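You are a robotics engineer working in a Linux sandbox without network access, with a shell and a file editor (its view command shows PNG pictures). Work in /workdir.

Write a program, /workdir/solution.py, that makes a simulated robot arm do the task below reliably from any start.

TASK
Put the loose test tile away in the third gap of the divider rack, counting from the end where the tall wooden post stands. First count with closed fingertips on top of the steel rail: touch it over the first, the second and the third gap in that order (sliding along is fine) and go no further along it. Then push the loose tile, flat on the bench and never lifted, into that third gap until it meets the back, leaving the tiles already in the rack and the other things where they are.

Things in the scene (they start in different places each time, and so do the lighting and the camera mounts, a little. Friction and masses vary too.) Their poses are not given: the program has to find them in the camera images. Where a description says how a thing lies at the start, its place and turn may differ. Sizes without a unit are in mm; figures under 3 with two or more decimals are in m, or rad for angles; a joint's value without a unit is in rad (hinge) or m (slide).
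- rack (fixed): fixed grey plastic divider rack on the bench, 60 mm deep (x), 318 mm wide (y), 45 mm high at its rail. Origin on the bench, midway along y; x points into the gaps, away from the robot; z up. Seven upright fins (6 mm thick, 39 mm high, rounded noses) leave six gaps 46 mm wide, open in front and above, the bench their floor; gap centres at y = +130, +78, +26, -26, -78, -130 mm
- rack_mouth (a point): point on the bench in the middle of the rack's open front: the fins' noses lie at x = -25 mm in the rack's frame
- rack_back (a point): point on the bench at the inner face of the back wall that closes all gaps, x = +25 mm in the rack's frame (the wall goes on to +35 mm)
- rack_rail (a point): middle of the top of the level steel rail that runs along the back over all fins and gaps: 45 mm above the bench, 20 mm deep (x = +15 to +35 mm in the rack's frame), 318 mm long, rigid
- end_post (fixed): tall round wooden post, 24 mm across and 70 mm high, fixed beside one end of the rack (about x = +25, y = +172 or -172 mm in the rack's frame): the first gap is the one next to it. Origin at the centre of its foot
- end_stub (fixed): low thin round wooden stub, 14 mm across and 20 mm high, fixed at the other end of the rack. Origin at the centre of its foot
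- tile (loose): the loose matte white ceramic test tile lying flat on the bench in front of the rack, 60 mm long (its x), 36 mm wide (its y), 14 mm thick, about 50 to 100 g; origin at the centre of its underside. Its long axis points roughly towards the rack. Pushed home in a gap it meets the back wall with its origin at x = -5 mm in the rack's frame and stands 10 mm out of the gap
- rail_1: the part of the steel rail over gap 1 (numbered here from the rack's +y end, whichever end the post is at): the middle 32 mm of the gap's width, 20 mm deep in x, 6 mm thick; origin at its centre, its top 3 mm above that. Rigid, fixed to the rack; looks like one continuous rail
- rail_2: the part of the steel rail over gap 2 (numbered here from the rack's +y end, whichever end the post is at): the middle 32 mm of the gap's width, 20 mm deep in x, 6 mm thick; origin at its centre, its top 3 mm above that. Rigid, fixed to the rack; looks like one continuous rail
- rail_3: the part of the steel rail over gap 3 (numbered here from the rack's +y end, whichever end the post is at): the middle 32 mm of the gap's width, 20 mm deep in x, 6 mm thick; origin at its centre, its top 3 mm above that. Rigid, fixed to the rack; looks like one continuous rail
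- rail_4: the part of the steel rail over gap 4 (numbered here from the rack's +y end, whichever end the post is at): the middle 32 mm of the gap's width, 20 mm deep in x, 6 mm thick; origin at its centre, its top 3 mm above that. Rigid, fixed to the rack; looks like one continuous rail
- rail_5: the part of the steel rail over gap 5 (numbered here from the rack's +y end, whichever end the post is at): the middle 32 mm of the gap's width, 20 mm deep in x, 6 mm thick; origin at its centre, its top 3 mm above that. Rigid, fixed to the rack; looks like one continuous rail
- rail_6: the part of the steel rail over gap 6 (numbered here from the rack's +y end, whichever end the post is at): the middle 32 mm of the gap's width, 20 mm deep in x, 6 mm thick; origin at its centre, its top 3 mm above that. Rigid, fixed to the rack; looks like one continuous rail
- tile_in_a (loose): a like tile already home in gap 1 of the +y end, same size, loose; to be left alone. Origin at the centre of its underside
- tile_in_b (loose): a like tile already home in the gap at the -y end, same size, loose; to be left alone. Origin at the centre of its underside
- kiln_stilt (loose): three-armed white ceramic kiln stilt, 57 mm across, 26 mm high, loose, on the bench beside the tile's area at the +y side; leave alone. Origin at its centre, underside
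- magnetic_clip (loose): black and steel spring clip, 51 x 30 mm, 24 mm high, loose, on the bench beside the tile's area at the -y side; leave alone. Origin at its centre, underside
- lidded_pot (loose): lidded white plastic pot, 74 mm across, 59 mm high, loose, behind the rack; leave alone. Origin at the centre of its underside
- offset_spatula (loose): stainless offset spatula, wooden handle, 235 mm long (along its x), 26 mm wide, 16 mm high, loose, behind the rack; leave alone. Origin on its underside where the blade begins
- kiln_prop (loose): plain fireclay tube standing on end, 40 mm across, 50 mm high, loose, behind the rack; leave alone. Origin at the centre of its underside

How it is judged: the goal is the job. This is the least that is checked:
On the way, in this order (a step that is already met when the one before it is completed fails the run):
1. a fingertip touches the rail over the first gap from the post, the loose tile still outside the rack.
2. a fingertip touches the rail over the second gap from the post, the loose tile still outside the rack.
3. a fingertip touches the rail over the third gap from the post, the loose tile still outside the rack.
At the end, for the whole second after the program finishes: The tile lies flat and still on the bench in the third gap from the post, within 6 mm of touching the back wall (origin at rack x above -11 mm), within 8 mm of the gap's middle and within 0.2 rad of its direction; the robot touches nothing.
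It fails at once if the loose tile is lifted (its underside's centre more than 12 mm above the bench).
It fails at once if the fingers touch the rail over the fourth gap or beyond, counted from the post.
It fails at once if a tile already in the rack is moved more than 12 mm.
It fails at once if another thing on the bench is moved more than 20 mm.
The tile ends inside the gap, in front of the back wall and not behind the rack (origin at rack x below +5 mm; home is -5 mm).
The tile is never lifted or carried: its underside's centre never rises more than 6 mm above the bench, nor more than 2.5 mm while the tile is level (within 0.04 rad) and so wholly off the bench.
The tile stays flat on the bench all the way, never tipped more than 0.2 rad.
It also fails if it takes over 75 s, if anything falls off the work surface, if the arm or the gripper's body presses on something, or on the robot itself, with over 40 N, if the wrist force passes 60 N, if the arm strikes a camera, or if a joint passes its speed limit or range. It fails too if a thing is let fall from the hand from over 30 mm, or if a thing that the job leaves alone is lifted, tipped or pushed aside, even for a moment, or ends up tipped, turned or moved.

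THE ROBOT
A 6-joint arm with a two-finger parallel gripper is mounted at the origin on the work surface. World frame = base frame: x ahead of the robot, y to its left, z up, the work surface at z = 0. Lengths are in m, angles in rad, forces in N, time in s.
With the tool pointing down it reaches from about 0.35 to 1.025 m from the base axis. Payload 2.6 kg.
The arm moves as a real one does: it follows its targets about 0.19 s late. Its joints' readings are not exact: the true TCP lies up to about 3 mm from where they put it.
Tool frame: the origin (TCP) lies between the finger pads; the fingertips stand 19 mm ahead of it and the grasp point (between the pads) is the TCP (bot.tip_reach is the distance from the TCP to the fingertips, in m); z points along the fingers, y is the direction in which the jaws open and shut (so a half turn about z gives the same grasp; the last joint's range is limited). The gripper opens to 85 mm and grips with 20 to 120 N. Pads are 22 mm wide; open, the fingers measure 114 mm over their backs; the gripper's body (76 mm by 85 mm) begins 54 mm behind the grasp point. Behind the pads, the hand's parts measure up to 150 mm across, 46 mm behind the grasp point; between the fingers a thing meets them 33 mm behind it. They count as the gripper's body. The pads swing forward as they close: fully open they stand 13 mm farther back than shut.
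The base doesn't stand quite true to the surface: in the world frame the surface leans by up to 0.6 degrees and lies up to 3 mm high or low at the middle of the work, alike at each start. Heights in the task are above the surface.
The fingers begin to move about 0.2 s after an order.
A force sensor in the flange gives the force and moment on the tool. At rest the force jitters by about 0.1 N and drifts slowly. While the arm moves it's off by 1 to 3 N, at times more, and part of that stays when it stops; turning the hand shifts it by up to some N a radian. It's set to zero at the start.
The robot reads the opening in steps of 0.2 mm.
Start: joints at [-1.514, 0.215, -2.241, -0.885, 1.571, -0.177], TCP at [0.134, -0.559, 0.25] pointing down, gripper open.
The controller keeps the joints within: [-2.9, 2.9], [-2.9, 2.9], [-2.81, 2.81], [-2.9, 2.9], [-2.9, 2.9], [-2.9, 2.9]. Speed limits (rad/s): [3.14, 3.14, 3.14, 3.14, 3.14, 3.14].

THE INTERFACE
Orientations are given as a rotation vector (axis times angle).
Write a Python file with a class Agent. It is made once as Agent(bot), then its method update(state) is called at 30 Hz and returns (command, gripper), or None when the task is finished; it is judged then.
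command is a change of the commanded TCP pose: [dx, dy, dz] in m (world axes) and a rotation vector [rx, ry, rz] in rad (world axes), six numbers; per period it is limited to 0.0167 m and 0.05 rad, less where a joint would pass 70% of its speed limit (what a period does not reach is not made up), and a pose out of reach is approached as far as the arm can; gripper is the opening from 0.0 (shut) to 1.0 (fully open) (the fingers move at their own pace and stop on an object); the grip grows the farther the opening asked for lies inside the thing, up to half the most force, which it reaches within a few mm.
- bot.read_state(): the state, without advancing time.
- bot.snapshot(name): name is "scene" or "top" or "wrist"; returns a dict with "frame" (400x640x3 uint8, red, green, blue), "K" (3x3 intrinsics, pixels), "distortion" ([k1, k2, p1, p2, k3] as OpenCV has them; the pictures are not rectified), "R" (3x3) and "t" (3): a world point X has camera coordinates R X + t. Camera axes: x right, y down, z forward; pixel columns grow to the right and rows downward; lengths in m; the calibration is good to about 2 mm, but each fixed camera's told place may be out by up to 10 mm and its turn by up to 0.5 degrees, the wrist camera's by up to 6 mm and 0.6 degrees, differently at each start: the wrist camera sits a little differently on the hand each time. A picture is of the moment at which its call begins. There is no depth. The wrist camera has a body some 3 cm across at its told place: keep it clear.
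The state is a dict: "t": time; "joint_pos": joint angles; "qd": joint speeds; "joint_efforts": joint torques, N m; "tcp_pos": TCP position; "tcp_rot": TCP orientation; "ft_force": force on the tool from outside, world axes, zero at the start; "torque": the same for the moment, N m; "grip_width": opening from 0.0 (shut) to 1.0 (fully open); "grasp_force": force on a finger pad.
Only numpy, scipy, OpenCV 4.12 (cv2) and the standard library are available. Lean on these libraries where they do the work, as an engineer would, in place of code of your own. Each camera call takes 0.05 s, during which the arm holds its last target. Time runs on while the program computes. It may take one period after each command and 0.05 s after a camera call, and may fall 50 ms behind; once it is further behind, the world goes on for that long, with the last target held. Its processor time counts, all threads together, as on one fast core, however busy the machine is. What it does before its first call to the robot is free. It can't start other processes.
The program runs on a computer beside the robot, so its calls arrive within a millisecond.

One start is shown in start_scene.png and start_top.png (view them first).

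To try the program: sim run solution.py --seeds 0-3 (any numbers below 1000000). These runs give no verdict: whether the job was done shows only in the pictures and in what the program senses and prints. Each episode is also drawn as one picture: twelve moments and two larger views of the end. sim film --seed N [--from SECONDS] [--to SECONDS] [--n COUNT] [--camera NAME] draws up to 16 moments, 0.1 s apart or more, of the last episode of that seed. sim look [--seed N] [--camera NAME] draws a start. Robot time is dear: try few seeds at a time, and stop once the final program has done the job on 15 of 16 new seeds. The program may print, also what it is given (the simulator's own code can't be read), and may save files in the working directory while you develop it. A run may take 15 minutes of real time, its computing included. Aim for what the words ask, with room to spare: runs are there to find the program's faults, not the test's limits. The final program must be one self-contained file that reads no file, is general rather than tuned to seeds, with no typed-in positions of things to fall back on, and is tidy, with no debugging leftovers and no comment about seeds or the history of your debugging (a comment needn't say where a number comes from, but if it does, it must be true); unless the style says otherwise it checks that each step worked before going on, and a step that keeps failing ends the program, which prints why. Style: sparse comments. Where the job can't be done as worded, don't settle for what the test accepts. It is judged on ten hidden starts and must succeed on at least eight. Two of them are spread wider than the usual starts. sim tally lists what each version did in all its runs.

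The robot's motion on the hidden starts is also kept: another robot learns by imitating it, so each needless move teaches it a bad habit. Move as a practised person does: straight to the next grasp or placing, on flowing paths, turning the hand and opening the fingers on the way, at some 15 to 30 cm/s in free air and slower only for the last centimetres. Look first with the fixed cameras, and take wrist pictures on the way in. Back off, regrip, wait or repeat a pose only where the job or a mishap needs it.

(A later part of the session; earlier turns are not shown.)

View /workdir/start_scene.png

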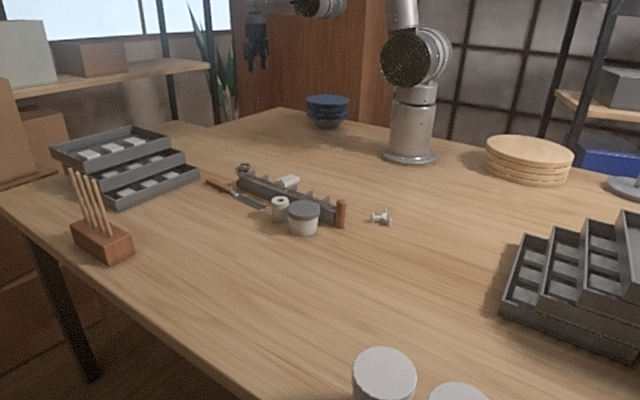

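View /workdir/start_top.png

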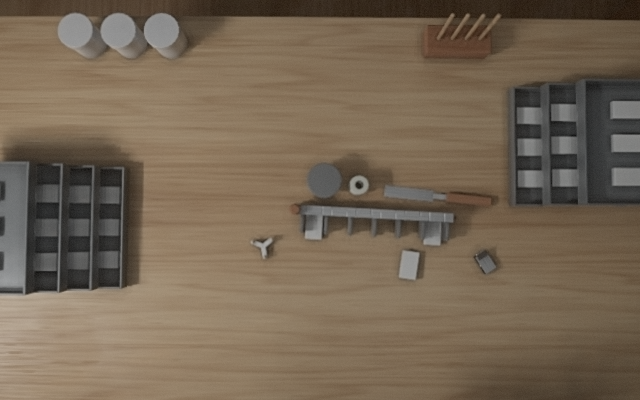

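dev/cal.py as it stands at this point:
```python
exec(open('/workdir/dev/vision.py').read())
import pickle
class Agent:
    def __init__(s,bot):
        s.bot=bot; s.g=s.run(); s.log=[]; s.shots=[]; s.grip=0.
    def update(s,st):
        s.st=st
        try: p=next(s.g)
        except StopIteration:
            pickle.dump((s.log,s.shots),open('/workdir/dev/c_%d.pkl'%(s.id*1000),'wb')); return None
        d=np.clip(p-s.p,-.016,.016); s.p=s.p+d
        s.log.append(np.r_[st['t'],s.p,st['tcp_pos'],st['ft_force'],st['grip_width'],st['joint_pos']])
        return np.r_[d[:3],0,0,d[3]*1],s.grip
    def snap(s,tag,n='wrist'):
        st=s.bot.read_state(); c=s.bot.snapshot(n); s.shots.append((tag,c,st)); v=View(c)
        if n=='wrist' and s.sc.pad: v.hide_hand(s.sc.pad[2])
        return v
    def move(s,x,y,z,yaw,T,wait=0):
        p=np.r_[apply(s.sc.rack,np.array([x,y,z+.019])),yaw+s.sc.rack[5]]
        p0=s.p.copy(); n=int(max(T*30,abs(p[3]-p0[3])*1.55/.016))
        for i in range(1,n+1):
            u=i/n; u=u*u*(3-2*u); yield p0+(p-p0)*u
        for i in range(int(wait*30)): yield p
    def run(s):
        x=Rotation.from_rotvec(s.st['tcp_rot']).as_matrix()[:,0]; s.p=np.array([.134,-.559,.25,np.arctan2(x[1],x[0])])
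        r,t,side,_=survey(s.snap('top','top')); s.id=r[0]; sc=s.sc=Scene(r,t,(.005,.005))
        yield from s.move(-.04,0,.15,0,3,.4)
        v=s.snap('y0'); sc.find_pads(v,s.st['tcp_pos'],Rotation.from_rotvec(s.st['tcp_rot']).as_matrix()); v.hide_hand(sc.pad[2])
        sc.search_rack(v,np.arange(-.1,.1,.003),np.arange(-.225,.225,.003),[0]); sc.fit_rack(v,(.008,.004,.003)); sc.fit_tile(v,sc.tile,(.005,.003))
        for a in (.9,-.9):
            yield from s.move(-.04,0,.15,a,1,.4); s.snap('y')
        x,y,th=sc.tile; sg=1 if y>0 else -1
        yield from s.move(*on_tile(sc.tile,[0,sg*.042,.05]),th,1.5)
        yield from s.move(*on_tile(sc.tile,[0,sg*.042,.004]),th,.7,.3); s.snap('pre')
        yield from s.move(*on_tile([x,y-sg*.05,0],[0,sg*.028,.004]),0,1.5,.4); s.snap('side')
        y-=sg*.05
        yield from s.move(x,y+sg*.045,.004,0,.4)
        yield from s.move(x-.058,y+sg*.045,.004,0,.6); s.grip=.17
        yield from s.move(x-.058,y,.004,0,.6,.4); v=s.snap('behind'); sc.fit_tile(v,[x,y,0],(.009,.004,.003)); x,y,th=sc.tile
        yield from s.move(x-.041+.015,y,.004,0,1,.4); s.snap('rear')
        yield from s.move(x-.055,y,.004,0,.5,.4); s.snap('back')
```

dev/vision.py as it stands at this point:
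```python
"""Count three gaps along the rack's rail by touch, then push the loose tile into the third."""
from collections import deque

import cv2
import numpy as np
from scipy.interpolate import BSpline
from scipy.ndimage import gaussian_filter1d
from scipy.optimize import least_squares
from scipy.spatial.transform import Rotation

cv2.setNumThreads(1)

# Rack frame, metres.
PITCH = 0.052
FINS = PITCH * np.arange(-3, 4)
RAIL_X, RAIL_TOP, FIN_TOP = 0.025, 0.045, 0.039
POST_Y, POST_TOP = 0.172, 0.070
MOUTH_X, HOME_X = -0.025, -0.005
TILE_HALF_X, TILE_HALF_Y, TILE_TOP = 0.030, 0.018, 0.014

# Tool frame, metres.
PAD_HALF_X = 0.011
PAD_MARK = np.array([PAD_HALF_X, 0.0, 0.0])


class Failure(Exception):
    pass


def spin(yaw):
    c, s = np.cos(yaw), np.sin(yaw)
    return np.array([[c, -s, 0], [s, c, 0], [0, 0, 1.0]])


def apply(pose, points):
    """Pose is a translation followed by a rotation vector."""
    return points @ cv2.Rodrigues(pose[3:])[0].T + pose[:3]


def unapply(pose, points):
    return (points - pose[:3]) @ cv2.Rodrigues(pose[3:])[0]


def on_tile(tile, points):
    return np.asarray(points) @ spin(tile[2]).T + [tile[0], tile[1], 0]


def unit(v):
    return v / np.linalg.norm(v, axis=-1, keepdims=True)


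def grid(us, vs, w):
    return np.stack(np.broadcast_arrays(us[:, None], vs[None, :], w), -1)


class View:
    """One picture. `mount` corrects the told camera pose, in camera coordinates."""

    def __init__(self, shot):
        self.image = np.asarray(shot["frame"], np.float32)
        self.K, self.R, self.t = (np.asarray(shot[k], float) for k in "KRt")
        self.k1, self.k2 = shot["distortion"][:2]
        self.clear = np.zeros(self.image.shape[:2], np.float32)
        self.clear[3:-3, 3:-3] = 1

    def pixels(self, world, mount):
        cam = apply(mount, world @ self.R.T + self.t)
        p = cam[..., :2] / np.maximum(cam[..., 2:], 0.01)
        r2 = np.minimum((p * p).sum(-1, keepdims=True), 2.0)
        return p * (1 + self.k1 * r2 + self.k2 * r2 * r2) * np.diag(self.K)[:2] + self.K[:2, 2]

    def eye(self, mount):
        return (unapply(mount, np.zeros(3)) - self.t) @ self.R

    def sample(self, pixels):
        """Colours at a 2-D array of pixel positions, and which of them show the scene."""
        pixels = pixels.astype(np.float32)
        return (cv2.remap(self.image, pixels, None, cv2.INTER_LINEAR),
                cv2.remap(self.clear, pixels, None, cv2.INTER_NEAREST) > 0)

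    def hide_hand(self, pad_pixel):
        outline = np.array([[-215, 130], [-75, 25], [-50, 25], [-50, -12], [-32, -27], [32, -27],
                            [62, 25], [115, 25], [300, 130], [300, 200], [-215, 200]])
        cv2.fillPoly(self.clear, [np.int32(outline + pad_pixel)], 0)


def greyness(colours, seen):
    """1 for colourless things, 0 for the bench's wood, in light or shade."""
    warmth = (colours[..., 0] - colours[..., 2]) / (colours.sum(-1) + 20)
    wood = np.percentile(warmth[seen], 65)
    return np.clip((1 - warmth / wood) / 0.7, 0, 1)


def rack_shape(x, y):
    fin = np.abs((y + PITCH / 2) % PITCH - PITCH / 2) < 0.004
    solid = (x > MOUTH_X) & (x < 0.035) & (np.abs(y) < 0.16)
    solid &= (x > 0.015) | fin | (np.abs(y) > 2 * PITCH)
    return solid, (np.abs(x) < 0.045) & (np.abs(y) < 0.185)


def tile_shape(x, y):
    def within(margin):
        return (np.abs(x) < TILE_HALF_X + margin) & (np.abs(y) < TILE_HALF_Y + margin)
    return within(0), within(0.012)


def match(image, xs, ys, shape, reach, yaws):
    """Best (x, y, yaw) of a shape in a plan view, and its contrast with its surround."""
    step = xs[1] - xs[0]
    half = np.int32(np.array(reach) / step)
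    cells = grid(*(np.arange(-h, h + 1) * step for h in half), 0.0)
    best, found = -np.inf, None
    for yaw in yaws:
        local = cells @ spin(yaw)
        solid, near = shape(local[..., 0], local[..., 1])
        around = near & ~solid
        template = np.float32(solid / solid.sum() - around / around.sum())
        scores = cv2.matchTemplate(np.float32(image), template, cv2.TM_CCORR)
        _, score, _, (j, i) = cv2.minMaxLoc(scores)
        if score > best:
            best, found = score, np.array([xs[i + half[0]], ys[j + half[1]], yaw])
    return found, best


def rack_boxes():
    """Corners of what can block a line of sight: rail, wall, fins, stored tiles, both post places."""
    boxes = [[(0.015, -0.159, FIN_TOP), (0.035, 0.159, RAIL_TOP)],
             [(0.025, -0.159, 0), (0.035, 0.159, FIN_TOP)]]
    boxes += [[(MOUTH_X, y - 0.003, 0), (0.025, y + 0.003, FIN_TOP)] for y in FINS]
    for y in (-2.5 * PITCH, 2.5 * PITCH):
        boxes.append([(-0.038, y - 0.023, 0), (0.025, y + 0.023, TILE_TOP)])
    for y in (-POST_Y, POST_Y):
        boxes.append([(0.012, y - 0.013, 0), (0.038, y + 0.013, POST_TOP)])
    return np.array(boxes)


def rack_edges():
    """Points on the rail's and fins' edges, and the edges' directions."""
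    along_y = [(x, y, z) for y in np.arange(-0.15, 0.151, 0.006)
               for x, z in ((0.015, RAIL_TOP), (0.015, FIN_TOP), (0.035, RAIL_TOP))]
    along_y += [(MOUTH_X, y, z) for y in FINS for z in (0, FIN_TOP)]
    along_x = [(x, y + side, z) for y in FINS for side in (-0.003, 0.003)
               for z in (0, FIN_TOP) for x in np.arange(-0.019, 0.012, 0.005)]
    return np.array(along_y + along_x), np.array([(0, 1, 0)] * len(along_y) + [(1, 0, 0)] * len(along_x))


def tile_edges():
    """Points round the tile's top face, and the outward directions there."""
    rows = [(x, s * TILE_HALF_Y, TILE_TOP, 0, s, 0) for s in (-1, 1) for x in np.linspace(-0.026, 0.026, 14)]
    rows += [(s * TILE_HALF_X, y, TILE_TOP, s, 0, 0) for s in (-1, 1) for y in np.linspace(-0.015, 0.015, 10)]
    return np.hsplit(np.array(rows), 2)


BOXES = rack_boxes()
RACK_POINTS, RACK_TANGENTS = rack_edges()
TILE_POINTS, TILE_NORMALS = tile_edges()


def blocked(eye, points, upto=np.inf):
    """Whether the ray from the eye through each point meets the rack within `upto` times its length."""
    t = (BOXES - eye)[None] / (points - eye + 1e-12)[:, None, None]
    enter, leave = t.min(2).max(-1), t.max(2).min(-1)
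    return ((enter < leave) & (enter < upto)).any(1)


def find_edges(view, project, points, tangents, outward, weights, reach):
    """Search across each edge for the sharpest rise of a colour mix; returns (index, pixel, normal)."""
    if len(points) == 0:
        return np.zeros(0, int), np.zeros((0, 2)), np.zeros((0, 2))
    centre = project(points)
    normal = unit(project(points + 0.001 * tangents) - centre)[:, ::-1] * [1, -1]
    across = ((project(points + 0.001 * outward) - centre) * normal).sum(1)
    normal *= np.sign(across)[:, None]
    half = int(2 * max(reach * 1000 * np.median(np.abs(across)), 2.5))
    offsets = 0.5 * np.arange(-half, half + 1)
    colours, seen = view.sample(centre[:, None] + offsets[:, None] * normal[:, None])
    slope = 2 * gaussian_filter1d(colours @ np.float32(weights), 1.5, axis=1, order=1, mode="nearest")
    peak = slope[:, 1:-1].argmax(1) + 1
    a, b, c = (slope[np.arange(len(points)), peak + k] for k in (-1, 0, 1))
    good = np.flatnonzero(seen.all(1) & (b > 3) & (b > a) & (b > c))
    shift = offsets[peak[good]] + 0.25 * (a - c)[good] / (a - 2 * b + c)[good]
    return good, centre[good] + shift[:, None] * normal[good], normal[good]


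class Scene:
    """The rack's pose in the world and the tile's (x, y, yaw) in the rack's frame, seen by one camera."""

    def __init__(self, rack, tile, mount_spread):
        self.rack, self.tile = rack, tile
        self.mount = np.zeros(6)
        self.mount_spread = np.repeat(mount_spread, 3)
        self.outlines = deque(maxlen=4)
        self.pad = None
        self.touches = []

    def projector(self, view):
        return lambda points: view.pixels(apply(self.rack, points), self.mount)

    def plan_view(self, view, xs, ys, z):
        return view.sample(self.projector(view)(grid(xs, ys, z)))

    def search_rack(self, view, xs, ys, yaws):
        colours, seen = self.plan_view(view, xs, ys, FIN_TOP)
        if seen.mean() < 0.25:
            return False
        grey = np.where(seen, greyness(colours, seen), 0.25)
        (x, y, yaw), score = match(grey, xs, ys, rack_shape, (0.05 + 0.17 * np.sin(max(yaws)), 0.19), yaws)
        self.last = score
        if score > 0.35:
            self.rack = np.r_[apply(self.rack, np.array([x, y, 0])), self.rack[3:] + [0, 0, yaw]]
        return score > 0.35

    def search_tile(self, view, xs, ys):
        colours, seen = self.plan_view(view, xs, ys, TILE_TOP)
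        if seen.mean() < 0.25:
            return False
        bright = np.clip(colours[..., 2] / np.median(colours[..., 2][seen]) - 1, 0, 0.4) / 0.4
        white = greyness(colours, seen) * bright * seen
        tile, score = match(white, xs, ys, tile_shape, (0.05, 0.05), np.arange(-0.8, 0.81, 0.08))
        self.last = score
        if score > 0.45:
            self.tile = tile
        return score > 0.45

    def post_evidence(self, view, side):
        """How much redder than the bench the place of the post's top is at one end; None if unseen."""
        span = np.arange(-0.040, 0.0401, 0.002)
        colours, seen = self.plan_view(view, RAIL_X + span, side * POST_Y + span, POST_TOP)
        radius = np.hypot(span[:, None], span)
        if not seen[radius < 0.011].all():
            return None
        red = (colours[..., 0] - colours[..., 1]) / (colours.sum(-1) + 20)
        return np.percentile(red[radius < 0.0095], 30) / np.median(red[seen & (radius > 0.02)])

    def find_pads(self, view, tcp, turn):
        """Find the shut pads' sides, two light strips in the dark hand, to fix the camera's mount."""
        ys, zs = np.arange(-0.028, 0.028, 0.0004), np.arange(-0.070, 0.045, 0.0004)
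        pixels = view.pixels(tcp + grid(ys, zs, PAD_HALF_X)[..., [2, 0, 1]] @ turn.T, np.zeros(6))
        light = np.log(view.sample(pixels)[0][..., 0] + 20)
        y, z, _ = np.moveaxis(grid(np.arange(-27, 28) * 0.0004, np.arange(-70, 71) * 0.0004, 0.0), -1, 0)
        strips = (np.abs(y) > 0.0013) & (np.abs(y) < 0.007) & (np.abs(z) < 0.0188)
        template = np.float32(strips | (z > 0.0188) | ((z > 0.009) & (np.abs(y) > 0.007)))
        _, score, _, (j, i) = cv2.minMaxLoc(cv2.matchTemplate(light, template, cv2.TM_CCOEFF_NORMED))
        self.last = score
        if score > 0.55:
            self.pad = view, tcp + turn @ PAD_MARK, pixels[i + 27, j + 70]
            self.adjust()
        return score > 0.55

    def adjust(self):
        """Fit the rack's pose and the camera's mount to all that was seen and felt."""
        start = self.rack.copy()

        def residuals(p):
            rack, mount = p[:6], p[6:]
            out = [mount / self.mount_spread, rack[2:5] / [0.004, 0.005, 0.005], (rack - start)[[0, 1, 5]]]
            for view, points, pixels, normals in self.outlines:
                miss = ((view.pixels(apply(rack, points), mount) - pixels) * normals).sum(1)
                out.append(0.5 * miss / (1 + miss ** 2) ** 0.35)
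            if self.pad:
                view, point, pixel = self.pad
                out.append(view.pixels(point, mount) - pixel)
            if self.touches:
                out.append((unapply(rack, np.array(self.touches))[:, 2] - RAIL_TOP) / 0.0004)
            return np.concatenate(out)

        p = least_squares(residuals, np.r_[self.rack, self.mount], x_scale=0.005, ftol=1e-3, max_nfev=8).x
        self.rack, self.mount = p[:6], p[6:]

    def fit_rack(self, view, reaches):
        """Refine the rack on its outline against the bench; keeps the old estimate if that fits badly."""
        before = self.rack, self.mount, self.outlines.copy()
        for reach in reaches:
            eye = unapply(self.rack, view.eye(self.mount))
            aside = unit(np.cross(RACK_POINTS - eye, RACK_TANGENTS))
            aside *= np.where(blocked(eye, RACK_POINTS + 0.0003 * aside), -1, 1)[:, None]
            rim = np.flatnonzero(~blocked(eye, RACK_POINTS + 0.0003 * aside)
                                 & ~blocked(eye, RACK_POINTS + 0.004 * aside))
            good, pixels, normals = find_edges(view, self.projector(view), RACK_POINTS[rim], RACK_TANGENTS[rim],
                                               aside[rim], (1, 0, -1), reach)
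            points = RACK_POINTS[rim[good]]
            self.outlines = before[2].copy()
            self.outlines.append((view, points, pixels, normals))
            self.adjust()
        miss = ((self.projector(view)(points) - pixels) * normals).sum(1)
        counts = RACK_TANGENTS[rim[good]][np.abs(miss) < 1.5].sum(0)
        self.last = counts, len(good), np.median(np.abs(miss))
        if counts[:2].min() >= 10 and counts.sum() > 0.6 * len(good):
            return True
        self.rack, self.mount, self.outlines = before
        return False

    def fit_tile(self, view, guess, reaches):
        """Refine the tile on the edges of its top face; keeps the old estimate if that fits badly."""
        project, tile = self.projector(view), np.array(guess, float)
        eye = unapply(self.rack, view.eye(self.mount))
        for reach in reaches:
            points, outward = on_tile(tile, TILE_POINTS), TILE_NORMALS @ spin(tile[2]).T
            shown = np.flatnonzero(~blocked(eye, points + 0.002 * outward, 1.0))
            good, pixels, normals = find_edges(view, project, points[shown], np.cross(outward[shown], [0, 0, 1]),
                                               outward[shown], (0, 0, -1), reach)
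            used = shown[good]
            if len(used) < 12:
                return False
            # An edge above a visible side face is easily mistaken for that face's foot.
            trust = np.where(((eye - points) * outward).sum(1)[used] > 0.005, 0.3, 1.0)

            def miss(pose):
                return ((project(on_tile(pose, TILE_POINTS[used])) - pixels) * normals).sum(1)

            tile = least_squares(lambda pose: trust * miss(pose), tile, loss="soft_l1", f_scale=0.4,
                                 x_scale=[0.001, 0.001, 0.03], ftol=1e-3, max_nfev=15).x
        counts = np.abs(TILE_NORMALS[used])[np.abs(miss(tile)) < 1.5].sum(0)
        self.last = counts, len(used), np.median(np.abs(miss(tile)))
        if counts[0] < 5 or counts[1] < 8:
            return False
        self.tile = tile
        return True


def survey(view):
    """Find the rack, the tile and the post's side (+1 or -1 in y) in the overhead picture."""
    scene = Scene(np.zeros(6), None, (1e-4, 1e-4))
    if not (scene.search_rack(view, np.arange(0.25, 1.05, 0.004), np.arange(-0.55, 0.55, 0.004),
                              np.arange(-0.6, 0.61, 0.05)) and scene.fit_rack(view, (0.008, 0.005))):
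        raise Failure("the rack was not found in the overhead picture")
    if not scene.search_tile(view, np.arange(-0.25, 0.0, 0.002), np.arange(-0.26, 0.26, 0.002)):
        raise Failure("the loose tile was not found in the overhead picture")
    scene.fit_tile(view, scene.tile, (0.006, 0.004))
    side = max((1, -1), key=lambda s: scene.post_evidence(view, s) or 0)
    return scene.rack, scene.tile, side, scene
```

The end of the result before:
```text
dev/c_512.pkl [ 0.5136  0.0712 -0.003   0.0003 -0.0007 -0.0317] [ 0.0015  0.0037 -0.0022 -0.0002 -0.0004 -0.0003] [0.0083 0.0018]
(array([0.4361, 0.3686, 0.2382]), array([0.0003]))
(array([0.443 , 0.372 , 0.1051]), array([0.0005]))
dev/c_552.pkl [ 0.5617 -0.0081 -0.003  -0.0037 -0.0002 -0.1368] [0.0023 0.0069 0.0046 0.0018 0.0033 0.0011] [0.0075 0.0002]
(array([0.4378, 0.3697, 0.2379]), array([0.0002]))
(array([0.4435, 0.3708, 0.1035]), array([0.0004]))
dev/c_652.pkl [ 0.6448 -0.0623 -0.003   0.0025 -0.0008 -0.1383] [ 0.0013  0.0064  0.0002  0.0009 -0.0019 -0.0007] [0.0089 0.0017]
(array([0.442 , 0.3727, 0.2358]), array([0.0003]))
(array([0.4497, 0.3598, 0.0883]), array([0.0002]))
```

```bash
cd /workdir; python - <<'E'
s=open('dev/vision.py').read()
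import re
s=re.sub(r'\n *self\.last = [^\n]*','',s)
s=s.replace('''PAD_HALF_X = 0.011
PAD_MARK = np.array([PAD_HALF_X, 0.0, 0.0])
''','''PAD_HALF_X = 0.011
PAD_MARK = np.array([0.008, 0.001, 0.0])  # middle of the shut pads' side that faces the wrist camera
STROKE = 0.085
SIDE_OPENING, REAR_OPENING = 0.058, 0.014

START_TCP = np.array([0.134, -0.559, 0.25])
UPRIGHT_RADIUS = 0.385  # nearer the base than this, the hand has to lean to reach the bench
PUSH_HEIGHT = 0.003
CRUISE, PUSH_SPEED, INSERT_SPEED, CREEP = 0.30, 0.09, 0.05, 0.007
ACCELERATION = 0.8
''')
s=s.replace('''    def hide_hand(self, pad_pixel):
        outline = np.array([[-215, 130], [-75, 25], [-50, 25], [-50, -12], [-32, -27], [32, -27],
                            [62, 25], [115, 25], [300, 130], [300, 200], [-215, 200]])
''','''    def hide_hand(self, pad_pixel, opening):
        outline = np.array([[-215, 130], [-75, 25], [-40, 25], [-40, -12], [-26, -26], [16, -26],
                            [46, 25], [115, 25], [300, 130], [300, 200], [-215, 200]], float)
        outline[:, 0] += np.sign(outline[:, 0]) * 115 * opening
''')
s=s.replace("grid(ys, zs, PAD_HALF_X)","grid(ys, zs, PAD_MARK[0])")
s=s.replace('''            self.adjust()
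        return score > 0.55
''','''            self.adjust()
''')
s=s.replace('''            points = RACK_POINTS[rim[good]]
''','''            points = RACK_POINTS[rim[good]]
''')
s=s[:s.index('def survey')]
s+='''def timed_path(points, speed, slow):
    """Flowing path near the (x, y, z, yaw) points; `slow` lists (last metres, top speed there).

    Returns the times, the poses and the distances still to go.
    """
    points = np.array(points, float)
    degree = min(len(points) - 1, 2)
    knots = np.r_[[0] * degree, np.linspace(0, 1, len(points) - degree + 1), [1] * degree]
    poses = BSpline(knots, points, degree)(np.linspace(0, 1, 400))
    steps = np.diff(poses, axis=0) * [1, 1, 1, 0.1] + 1e-9
    ds = np.linalg.norm(steps, axis=1)
    s = np.r_[0, np.cumsum(ds)]
    left = s[-1] - s
    bend = np.linalg.norm(np.diff(unit(steps), axis=0), axis=1) / ds[1:]
    limit = np.r_[0, np.minimum(speed, np.sqrt(1.5 * ACCELERATION / (bend + 1e-9))), 0]
    for length, top in slow:
        limit[left < length] = np.minimum(limit[left < length], top)
    v = np.sqrt((limit ** 2 + 2 * ACCELERATION * np.abs(s[:, None] - s)).min(1))
    return np.r_[0, np.cumsum(2 * ds / (v[1:] + v[:-1]))], poses, left


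class Agent:
    """The job is a generator of fingertip goals (x, y, z, yaw) in the rack's frame."""

    def __init__(self, bot):
        self.bot = bot
        self.opening = 0.0
        self.forces = deque(maxlen=10)
        self.last_look = -np.inf
        self.job = self.run()

    def update(self, state):
        self.state = state
        self.forces.append(np.array(state["ft_force"]))
        try:
            self.goal = np.array(next(self.job), float)
        except StopIteration:
            return None
        except Failure as why:
            print(f"Stopped: {why}.")
            return None
        self.frame += 0.2 * (self.scene.rack - self.frame)  # new estimates blend into the motion
        return self.command(), self.opening / STROKE

    def command(self):
        tip = apply(self.frame, self.goal[:3])
        radius = np.hypot(*tip[:2])
        lean = np.clip((UPRIGHT_RADIUS - radius) / 0.2, 0, 0.4)
        turn = (Rotation.from_rotvec(lean * np.array([-tip[1], tip[0], 0]) / radius)
                * Rotation.from_euler("xz", [np.pi, self.goal[3] + self.frame[5]]))
        tcp = tip - turn.apply([0, 0, self.bot.tip_reach]) + [0, 0, PAD_HALF_X * lean]
        shift, twist = tcp - self.sent_tcp, (turn * self.sent_turn.inv()).as_rotvec()
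        shift *= 0.016 / max(np.linalg.norm(shift), 0.016)
        twist *= 0.048 / max(np.linalg.norm(twist), 0.048)
        self.sent_tcp = self.sent_tcp + shift
        self.sent_turn = Rotation.from_rotvec(twist) * self.sent_turn
        return np.r_[shift, twist]

    # Senses

    def tip_in_world(self):
        return self.state["tcp_pos"] + Rotation.from_rotvec(self.state["tcp_rot"]).apply([0, 0, self.bot.tip_reach])

    def tip(self):
        return unapply(self.scene.rack, self.tip_in_world())

    def feels(self, direction, newtons):
        """Contact shows as a quick rise of force, which the sensor's drift doesn't give."""
        rise = self.forces[-1] - np.median(list(self.forces)[:6], axis=0)
        return rise @ spin(self.frame[5]) @ direction > newtons

    def wrist_view(self):
        self.state = self.bot.read_state()
        self.last_look = self.state["t"]
        view = View(self.bot.snapshot("wrist"))
        if self.scene.pad:
            view.hide_hand(self.scene.pad[2], self.state["grip_width"])
        return view

    def survey(self):
        view = View(self.bot.snapshot("top"))
        scene = Scene(np.zeros(6), None, (1e-4, 1e-4))
        if not (scene.search_rack(view, np.arange(0.25, 1.05, 0.004), np.arange(-0.55, 0.55, 0.004),
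                                  np.arange(-0.6, 0.61, 0.05)) and scene.fit_rack(view, (0.008, 0.005))):
            raise Failure("the rack was not found in the overhead picture")
        if not scene.search_tile(view, np.arange(-0.25, 0.0, 0.002), np.arange(-0.26, 0.26, 0.002)):
            raise Failure("the loose tile was not found in the overhead picture")
        scene.fit_tile(view, scene.tile, (0.006, 0.004))
        self.post = {side: [scene.post_evidence(view, side) or 0.0] for side in (1, -1)}
        self.scene = Scene(scene.rack, scene.tile, (0.005, 0.005))

    def post_side(self):
        return max(self.post, key=lambda side: np.median(self.post[side]))

    def look_on_the_way_in(self):
        if self.state["t"] - self.last_look < 0.3 or self.state["grip_width"] > 0.005:
            return
        scene = self.scene
        x, y, z = self.tip()
        if not scene.pad:
            view = self.wrist_view()
            scene.find_pads(view, self.state["tcp_pos"], Rotation.from_rotvec(self.state["tcp_rot"]).as_matrix())
        elif x > -0.09 and abs(y) < 0.22 and z > 0.09:
            view = self.wrist_view()
            if scene.outlines:
                found = scene.fit_rack(view, (0.004,))
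            else:
                found = (scene.search_rack(view, np.arange(-0.09, 0.091, 0.003), np.arange(-0.225, 0.226, 0.003), [0])
                         and scene.fit_rack(view, (0.008, 0.004)))
            if found:
                scene.fit_tile(view, scene.tile, (0.005, 0.003))
                for side, evidence in self.post.items():
                    evidence += filter(None, [scene.post_evidence(view, side)])

    def look_at_tile(self, expected):
        scene, view = self.scene, self.wrist_view()
        if scene.fit_tile(view, expected, (0.007, 0.004, 0.003)):
            return True
        span = np.arange(-0.09, 0.091, 0.002)
        return (scene.search_tile(view, expected[0] + span, expected[1] + span)
                and scene.fit_tile(view, scene.tile, (0.005, 0.003)))

    # Motion

    def glide(self, points, speed=CRUISE, slow=(), each=None):
        """Follow a path; `each` gets the distance left and may end the move by returning True."""
        times, poses, left = timed_path([self.goal, *points], speed, slow)
        begun, t = self.state["t"] - 1 / 30, 0.0
        while t < times[-1]:
            if each and each(np.interp(t, times, left)):
                return True
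            t = self.bot.read_state()["t"] - begun
            yield [np.interp(t, times, column) for column in poses.T]
        return False

    def hold_until(self, done, timeout):
        end = self.state["t"] + timeout
        while not done():
            if self.state["t"] > end:
                return False
            yield self.goal
        return True

    def ease_off(self, direction):
        """Take back at once what the lagging arm would still press in."""
        self.goal[:3] = unapply(self.frame, self.tip_in_world()) + 0.001 * np.array(direction)

    def leave_rail(self):
        return [(*self.goal[:2], RAIL_TOP + 0.02, 0)]

    # The job

    def run(self):
        self.survey()
        self.frame = self.scene.rack.copy()
        heading = Rotation.from_rotvec(self.state["tcp_rot"]).apply([1, 0, 0])
        yaw = np.arctan2(heading[1], heading[0])
        self.sent_tcp, self.sent_turn = START_TCP, Rotation.from_euler("xz", [np.pi, yaw])
        self.goal = np.r_[unapply(self.frame, START_TCP - [0, 0, self.bot.tip_reach]), yaw - self.frame[5]]

        side = yield from self.touch_first_gap()
        for gap in (2, 3):
            yield from self.touch_next_gap(gap, side)
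        yield from self.put_away(gap_centre(3, side))
        print("Counted three gaps; the tile is home in the third.")

    def touch_first_gap(self):
        side = self.post_side()
        midway = (START_TCP + apply(self.frame, np.array([-0.1, gap_centre(1, side), 0]))) / 2
        midway *= max(1, 0.5 / np.hypot(*midway[:2]))
        lead = [(*unapply(self.frame, midway)[:2], 0.23, 0.4 * self.goal[3])]

        def unsure():
            return not self.scene.outlines or self.post_side() != side

        def watch(left):
            if left > 0.04:
                return self.look_on_the_way_in()
            return unsure() or self.feels(UP, 3.0)

        for _ in range(3):
            y = gap_centre(1, side)
            descent = [(RAIL_X, y, z, 0) for z in (0.15, 0.08, RAIL_TOP - 0.008)]
            stopped = yield from self.glide(lead + [(-0.04, 0.8 * y, 0.19, 0)] + descent,
                                            slow=[(0.16, 0.2), (0.025, 0.04), (0.013, CREEP)], each=watch)
            if stopped and not unsure() and self.note_touch(0.007):
                return side
            side, lead = self.post_side(), [(*self.goal[:2], 0.17, 0)]
        raise Failure("the rail over gap 1 could not be " + ("seen" if unsure() else "felt"))

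    def touch_next_gap(self, gap, side):
        y = gap_centre(gap, side)
        for _ in range(2):
            hop = [(*self.goal[:2], RAIL_TOP + 0.014, 0), (RAIL_X, y, RAIL_TOP + 0.016, 0),
                   (RAIL_X, y, RAIL_TOP + 0.004, 0), (RAIL_X, y, RAIL_TOP - 0.004, 0)]
            felt = yield from self.glide(hop, slow=[(0.0055, CREEP)],
                                         each=lambda left: left < 0.01 and self.feels(UP, 3.0))
            if felt and self.note_touch(0.003):
                return
        raise Failure(f"the rail over gap {gap} could not be felt")

    def note_touch(self, tolerance):
        """Accept a contact that came at the rail's height, and learn that height from it."""
        on_rail = abs(self.tip()[2] - RAIL_TOP) < tolerance
        if on_rail:
            self.scene.touches.append(self.tip_in_world())
            self.scene.adjust()
        self.ease_off(UP)
        return on_rail

    def put_away(self, gap_y):
        lead = [(*self.goal[:2], RAIL_TOP + 0.018, 0), (-0.03, self.goal[1], RAIL_TOP + 0.018, 0)]
        for _ in range(6):
            x, y, yaw = self.scene.tile
            # Straightening the tile from behind carries it a little the way it points.
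            if abs(y - gap_y + 0.01 * yaw) > 0.0055 and x < MOUTH_X - 0.02:
                yield from self.push_sideways(gap_y, lead or self.step_up())
            else:
                if lead:
                    yield from self.get_behind(lead)
                if (yield from self.push_home(gap_y)):
                    return
                yield from self.get_behind([])
            lead = []
        raise Failure("the tile would not go home in the third gap")

    def step_up(self):
        return [(*self.goal[:2], 0.045, self.goal[3])]

    def get_behind(self, lead):
        self.opening = REAR_OPENING
        tile = self.scene.tile
        above = [behind(tile, 0.010, z) for z in (0.05, 0.02) if lead]
        yield from self.glide(lead + above + [behind(tile, 0.008)], slow=[(0.01, 0.08)])
        yield from self.refind_tile(tile)

    def refind_tile(self, expected):
        for _ in range(3):
            yield from self.hold_until(lambda: np.linalg.norm(self.tip() - self.goal[:3]) < 0.02
                                       and self.state["t"] - self.last_look > 0.25, 1.0)
            if self.look_at_tile(expected):
                return
        raise Failure("the wrist camera lost sight of the tile")

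    def push_sideways(self, gap_y, lead):
        """Push on the tile's long side with the flat inside of one open finger; the other stays clear."""
        start = self.scene.tile
        way = np.sign(gap_y - start[1])
        end = np.array([min(start[0], -0.078), gap_y, 0.0])
        touching = way * (SIDE_OPENING / 2 - TILE_HALF_Y)

        def hand(tile, y, z=PUSH_HEIGHT):
            return (*on_tile(tile, [0, y, z]), tile[2])

        self.opening = SIDE_OPENING
        down = [hand(start, touching - way * 0.008, z) for z in (0.055, 0.02, PUSH_HEIGHT)]
        yield from self.glide(lead + down, slow=[(0.012, 0.08)])
        along = [hand(start + share * (end - start), touching) for share in (0, 0.3)]
        along += [hand([*(start + share * (end - start))[:2], 0], touching) for share in (0.7, 1)]
        if (yield from self.glide(along, PUSH_SPEED, [(0.006, 0.04)], lambda _: self.feels([0, -way, 0], 8.0))):
            self.ease_off([0, -way, 0])
            end = np.r_[self.goal[0], self.goal[1] - touching, self.goal[3]]

        def close_when_clear(left):
            if left < 0.018:
                self.opening = REAR_OPENING

        yield from self.glide([hand(end, 0), behind(end, 0.009)], each=close_when_clear)
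        yield from self.refind_tile(end)

    def push_home(self, gap_y):
        """Push from behind with both fingers, steering into the gap until the back wall is felt."""
        start = self.scene.tile
        if not (yield from self.hold_until(lambda: self.state["grip_width"] * STROKE < SIDE_OPENING - 0.004, 1.0)):
            raise Failure("the fingers did not close")
        course = [start]
        if start[0] < -0.065:
            course += [(*on_tile(start, [0.008, 0, 0])[:2], 0.6 * start[2]), (-0.055, gap_y, 0)]
        course += [(x, gap_y, 0) for x in (-0.04, -0.02) if x > start[0]] + [(HOME_X + 0.006, gap_y, 0)]
        path = [behind(start, 0.004)] + [behind(tile, 0) for tile in course]
        yield from self.glide(path, INSERT_SPEED, [(0.015, 0.025), (0.0095, CREEP)], lambda _: self.feels(BACK, 4.0))
        reached = self.tip()[0] + PAD_HALF_X + TILE_HALF_X
        self.ease_off(BACK)
        x, y = self.goal[:2]
        home = reached > HOME_X - 0.004
        clear = [(x - 0.012, y, PUSH_HEIGHT, 0)] + [(x - 0.02, y, 0.04, 0)] * int(home)
        yield from self.glide(clear)
        yield from self.hold_until(lambda: self.tip()[0] < x - 0.010, 1.0)
        expected = np.array([reached, gap_y, 0])
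        if not home:
            yield from self.refind_tile(expected)
        elif not self.scene.fit_tile(self.wrist_view(), expected, (0.004, 0.003)):
            self.scene.tile = expected
        x, y, yaw = self.scene.tile
        return x > HOME_X - 0.004 and abs(y - gap_y) < 0.007 and abs(yaw) < 0.18
'''
s=s.replace('''def unit(v):''','''def gap_centre(gap, side):
    return side * (3.5 - gap) * PITCH


def behind(tile, clearance, z=PUSH_HEIGHT):
    """Fingertip goal square behind the tile."""
    return (*on_tile(tile, [-TILE_HALF_X - PAD_HALF_X - clearance, 0, z]), tile[2])


def unit(v):''')
s=s.replace('''    def leave_rail(self):
        return [(*self.goal[:2], RAIL_TOP + 0.02, 0)]

''','')
s=s.replace("TILE_TOP = 0.030, 0.018, 0.014\n","TILE_TOP = 0.030, 0.018, 0.014\nUP, BACK = np.array([0, 0, 1]), np.array([-1, 0, 0])\n")
open('solution.py','w').write(s)
E
cat > dev/tail.py <<'E'

import pickle
np.set_printoptions(precision=1,suppress=True,linewidth=200)
_Base=Agent
def _wrap(name):
    f=getattr(Scene,name)
    def g(s,*a):
        r=f(s,*a)
        if name=='fit_rack': print('  ',name,r,s.rack*1000,s.mount*1000)
        elif name in('fit_tile','search_tile'): print('  ',name,r,s.tile*1000 if s.tile is not None else None)
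        elif name=='find_pads': print('  pads',s.pad and s.pad[2])
        return r
    setattr(Scene,name,g)
for n in ('fit_rack','fit_tile','search_tile','find_pads'): _wrap(n)
class _Bot:
    def __init__(s,b): s.b=b; s.tip_reach=b.tip_reach; s.shots=[]; s.read_state=b.read_state
    def snapshot(s,n):
        st=s.b.read_state(); c=s.b.snapshot(n); s.shots.append((n,c,st)); return c
class Agent(_Base):
    def __init__(s,bot): super().__init__(_Bot(bot)); s.log=[]
    def ease_off(s,d):
        print('contact t=%.2f'%s.state['t'],s.tip()*1000); super().ease_off(d)
    def wrist_view(s):
        print('look t=%.2f'%s.state['t'],s.tip()*1000,'%.2f'%s.state['grip_width']); return super().wrist_view()
    def update(s,st):
        r=super().update(st)
        if r is None:
            print('post',{k:np.round(v,2).tolist() for k,v in s.post.items()},'minq3',min(l[-4] for l in s.log))
            pickle.dump((np.array(s.log),s.bot.shots,s.scene.rack),open('/workdir/dev/r_%d.pkl'%(s.bot.shots[0][1]['frame'].sum()%10000),'wb')); print('file',s.bot.shots[0][1]['frame'].sum()%10000)
        else: s.log.append(np.r_[st['t'],s.goal*1000,s.tip()*1000,st['ft_force'],st['grip_width'],st['grasp_force'],s.sent_tcp*1000,st['tcp_pos']*1000,st['joint_pos']])
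        return r
E
cat solution.py dev/tail.py > dev/dbg.py; sim run dev/dbg.py --seeds 0,6
```

```text
seed 0: ran (15.02 s)
  peaks (forces smoothed over 0.04 s; joint_speed as a share of its limit): {'wrist_N': 13.94, 'joint_speed': 0.2}
  printed:
       fit_rack True [ 652.7  -60.5    1.1    0.2   -0.2 -151.5] [ 0. -0. -0.  0. -0.  0.]
       search_tile True [-92.  78.  80.]
       fit_tile True [-92.6  78.8 122.4]
    look t=0.85 [-349.7 -461.2  228.2] 0.00
      pads [383.4 282.3]
    look t=2.23 [ -84.7 -156.8  196.7] 0.00
       fit_rack True [ 642.8  -60.3   -1.    -0.5   -0.2 -139.6] [ 1.8  5.1 -0.2 -0.5  1.   0.3]
       fit_tile True [-91.2  78.3 125.1]
    look t=2.55 [ -14.9 -118.2  175. ] 0.00
       fit_rack True [ 643.2  -60.6   -0.9   -0.9   -0.7 -140.5] [ 2.1  5.6  0.7  0.7 -0.2 -1.3]
       fit_tile True [-90.9  78.  120.8]
    look t=2.87 [  18.9 -126.1  130. ] 0.00
       fit_rack True [ 644.   -61.1   -1.     0.2   -1.  -142.1] [ 2.4  5.9  1.6  0.5 -2.1 -3.8]
       fit_tile True [-91.   78.1 115.8]
    contact t=4.62 [  26.  -129.9   45. ]
    contact t=5.75 [ 24.4 -78.6  45. ]
    contact t=6.78 [ 23.2 -26.6  45. ]
    look t=10.08 [-128.7  -27.2    2.9] 0.68
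       fit_tile True [-90.5 -23.8  -3.4]
    contact t=13.17 [-44.1 -26.4   3.8]
    look t=13.67 [-59.1 -24.5  32.1] 0.16
       fit_tile True [ -3.3 -25.   -2.5]
    Counted three gaps; the tile is home in the third.
    post {1: [1.0399999618530273], -1: [1.4299999475479126, 1.5099999904632568, 1.5299999713897705, 1.5199999809265137]} minq3 -2.476503303876004
    file 9955
seed 6: ran (16.2 s)
  peaks (forces smoothed over 0.04 s; joint_speed as a share of its limit): {'wrist_N': 13.98, 'joint_speed': 0.29}
  printed:
       fit_rack True [512.2  70.9   1.3  -0.1   0.1 -36.1] [ 0. -0. -0. -0. -0.  0.]
       search_tile True [ -80. -108.  160.]
       fit_tile True [ -79.1 -108.3  162.3]
    look t=0.85 [-262.2 -535.4  228.9] 0.00
      pads [384.9 277.9]
    look t=2.10 [ -79.1 -218.3  221.5] 0.00
       fit_rack True [511.7  72.7  -0.   -0.6  -0.4 -32.7] [ 2.2  3.2 -1.2  0.1  0.7  0.1]
       fit_tile True [ -79.3 -108.1  163.4]
    look t=2.42 [ -60.1 -129.7  214.7] 0.00
       fit_rack True [513.8  72.5   0.3  -1.6  -0.4 -36.4] [ 2.4  3.5  0.5 -1.3  1.7 -3.3]
       fit_tile True [ -79.2 -107.8  162.4]
    look t=2.73 [-54.3 -35.6 202.7] 0.00
       fit_rack True [515.3  72.2   0.5  -1.2  -0.5 -39.6] [ 2.4  3.6  1.4 -2.3  1.8 -7. ]
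       fit_tile True [ -79.7 -107.6  154.8]
    look t=3.05 [-38.1  56.  190.6] 0.00
       fit_rack True [515.2  72.1   0.8  -0.8  -0.8 -38.1] [ 2.7  3.8  1.9 -1.8  0.6 -5.9]
       fit_tile True [ -79.3 -107.4  151. ]
    look t=3.37 [ -5.7 115.8 168.5] 0.00
       fit_rack True [515.1  72.4   0.5   0.   -0.9 -36.4] [ 2.6  3.7  1.6 -1.7  1.2 -4.2]
       fit_tile True [ -79.  -107.3  151.6]
    look t=3.68 [ 20.9 129.  118.3] 0.00
       fit_rack True [515.3  72.2   0.1  -0.3  -0.8 -34.4] [ 2.6  3.3  1.2 -3.3  0.8 -2.6]
       fit_tile True [ -78.8 -106.4  162.8]
    contact t=5.63 [ 27.  130.7  44.9]
    contact t=6.80 [24.8 78.1 45. ]
    contact t=7.93 [24.3 26.1 45. ]
    look t=11.63 [-112.7   28.2    4.2] 0.68
       fit_tile True [-81.7  24.2  -1.8]
    contact t=14.35 [-45.3  25.7   3.2]
    look t=14.85 [-60.5  25.3  31.5] 0.16
       fit_tile True [-4.9 25.5 -6.5]
    Counted three gaps; the tile is home in the third.
    post {1: [1.2999999523162842, 1.3799999952316284, 1.4700000286102295, 1.5199999809265137, 1.5700000524520874], -1: [1.0099999904632568, 0.3199999928474426, 1.0399999618530273, 0.9900000095367432]} minq3 -2.7395944677535016
    file 8357
seed 0 drawn, picture: /workdir/pics/film_9_0.png
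seed 6 drawn, picture: /workdir/pics/film_9_6.png
2 run
```

View /workdir/pics/film_9_6.png

```bash
cd /workdir; python -c "import matplotlib" ; cat > dev/plot.py <<'E'
import pickle,sys,numpy as np,cv2
def plot(log):
    t=log[:,0]; H=170; W=1500; rows=[]
    v=np.linalg.norm(np.diff(log[:,16:19],axis=0),axis=1)/np.diff(t); v=np.r_[0,v]
    for name,ys,lo,hi in (('x',log[:,[1,5]],-150,50),('y',log[:,[2,6]],-150,150),('z',log[:,[3,7]],0,100),('speed',v[:,None],0,400),('F',log[:,8:11]-log[150,8:11],-15,15),('grip',np.c_[log[:,11]*85,log[:,12]*10],0,90)):
        im=np.full((H,W,3),255,np.uint8)
        for k in range(int(t[-1])+1): cv2.line(im,(int(k/t[-1]*W),0),(int(k/t[-1]*W),H),(220,220,220))
        for j in range(ys.shape[1]):
            cv2.polylines(im,[np.int32(np.c_[t/t[-1]*W,H-1-(np.clip(ys[:,j],lo,hi)-lo)/(hi-lo)*(H-1)])],0,[(200,0,0),(0,0,220),(0,150,0)][j],1,cv2.LINE_AA)
        cv2.putText(im,'%s %g..%g'%(name,lo,hi),(5,15),0,.5,(0,0,0)); im[-1]=0; rows.append(im)
    return np.vstack(rows)
log,sh,_=pickle.load(open('dev/r_%s.pkl'%sys.argv[1],'rb'))
cv2.imwrite('dev/m.png',plot(log))
E
python dev/plot.py 8357
```

View /workdir/dev/m.png

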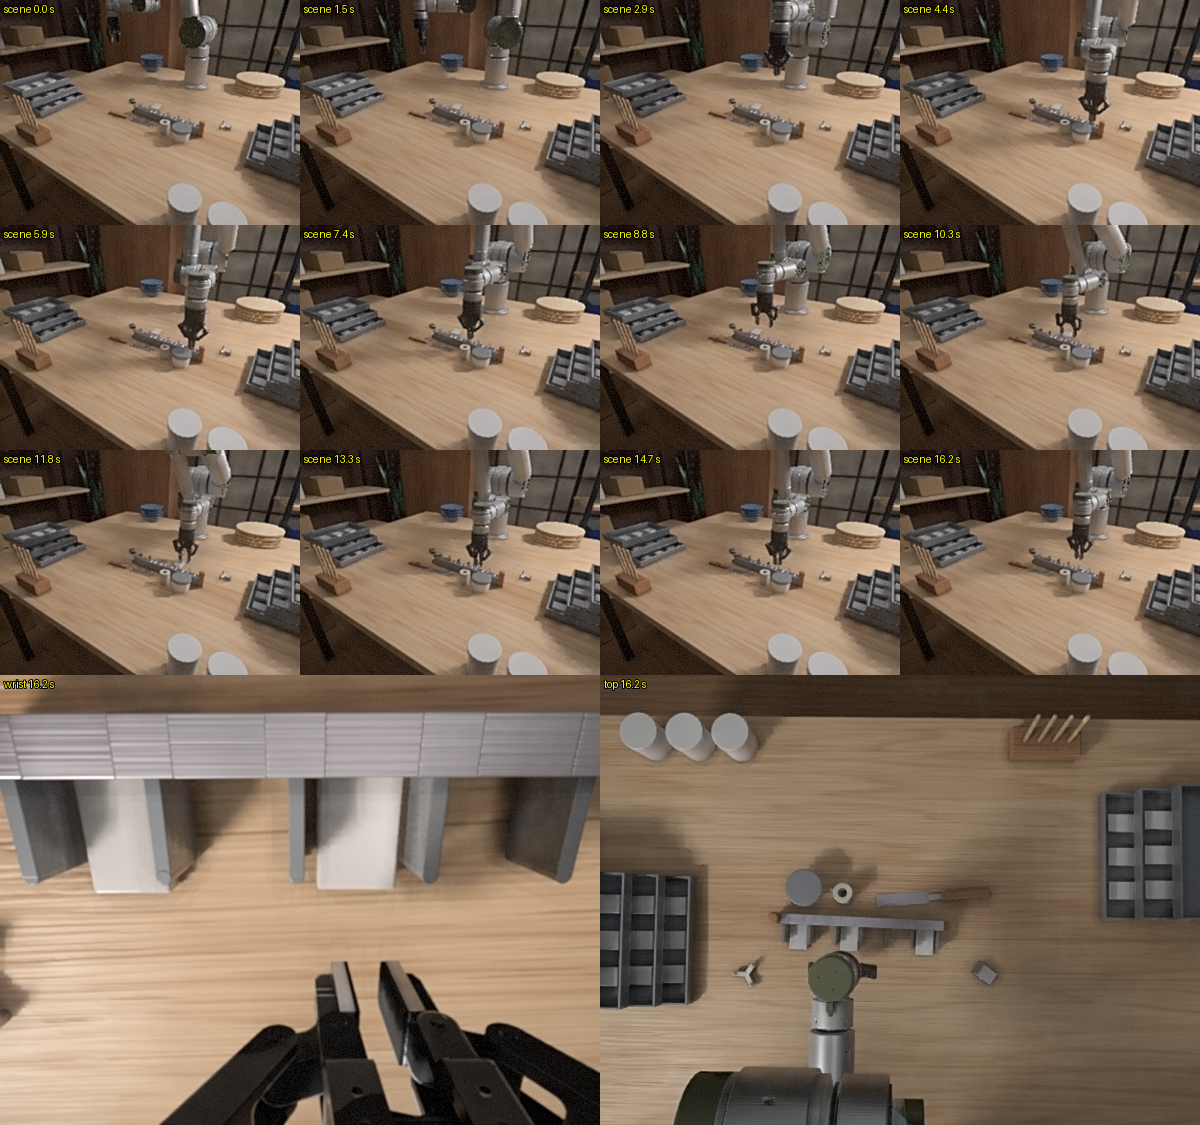

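```text
Traceback (most recent call last):
  File "<string>", line 1, in <module>
    import matplotlib
ModuleNotFoundError: No module named 'matplotlib'
```

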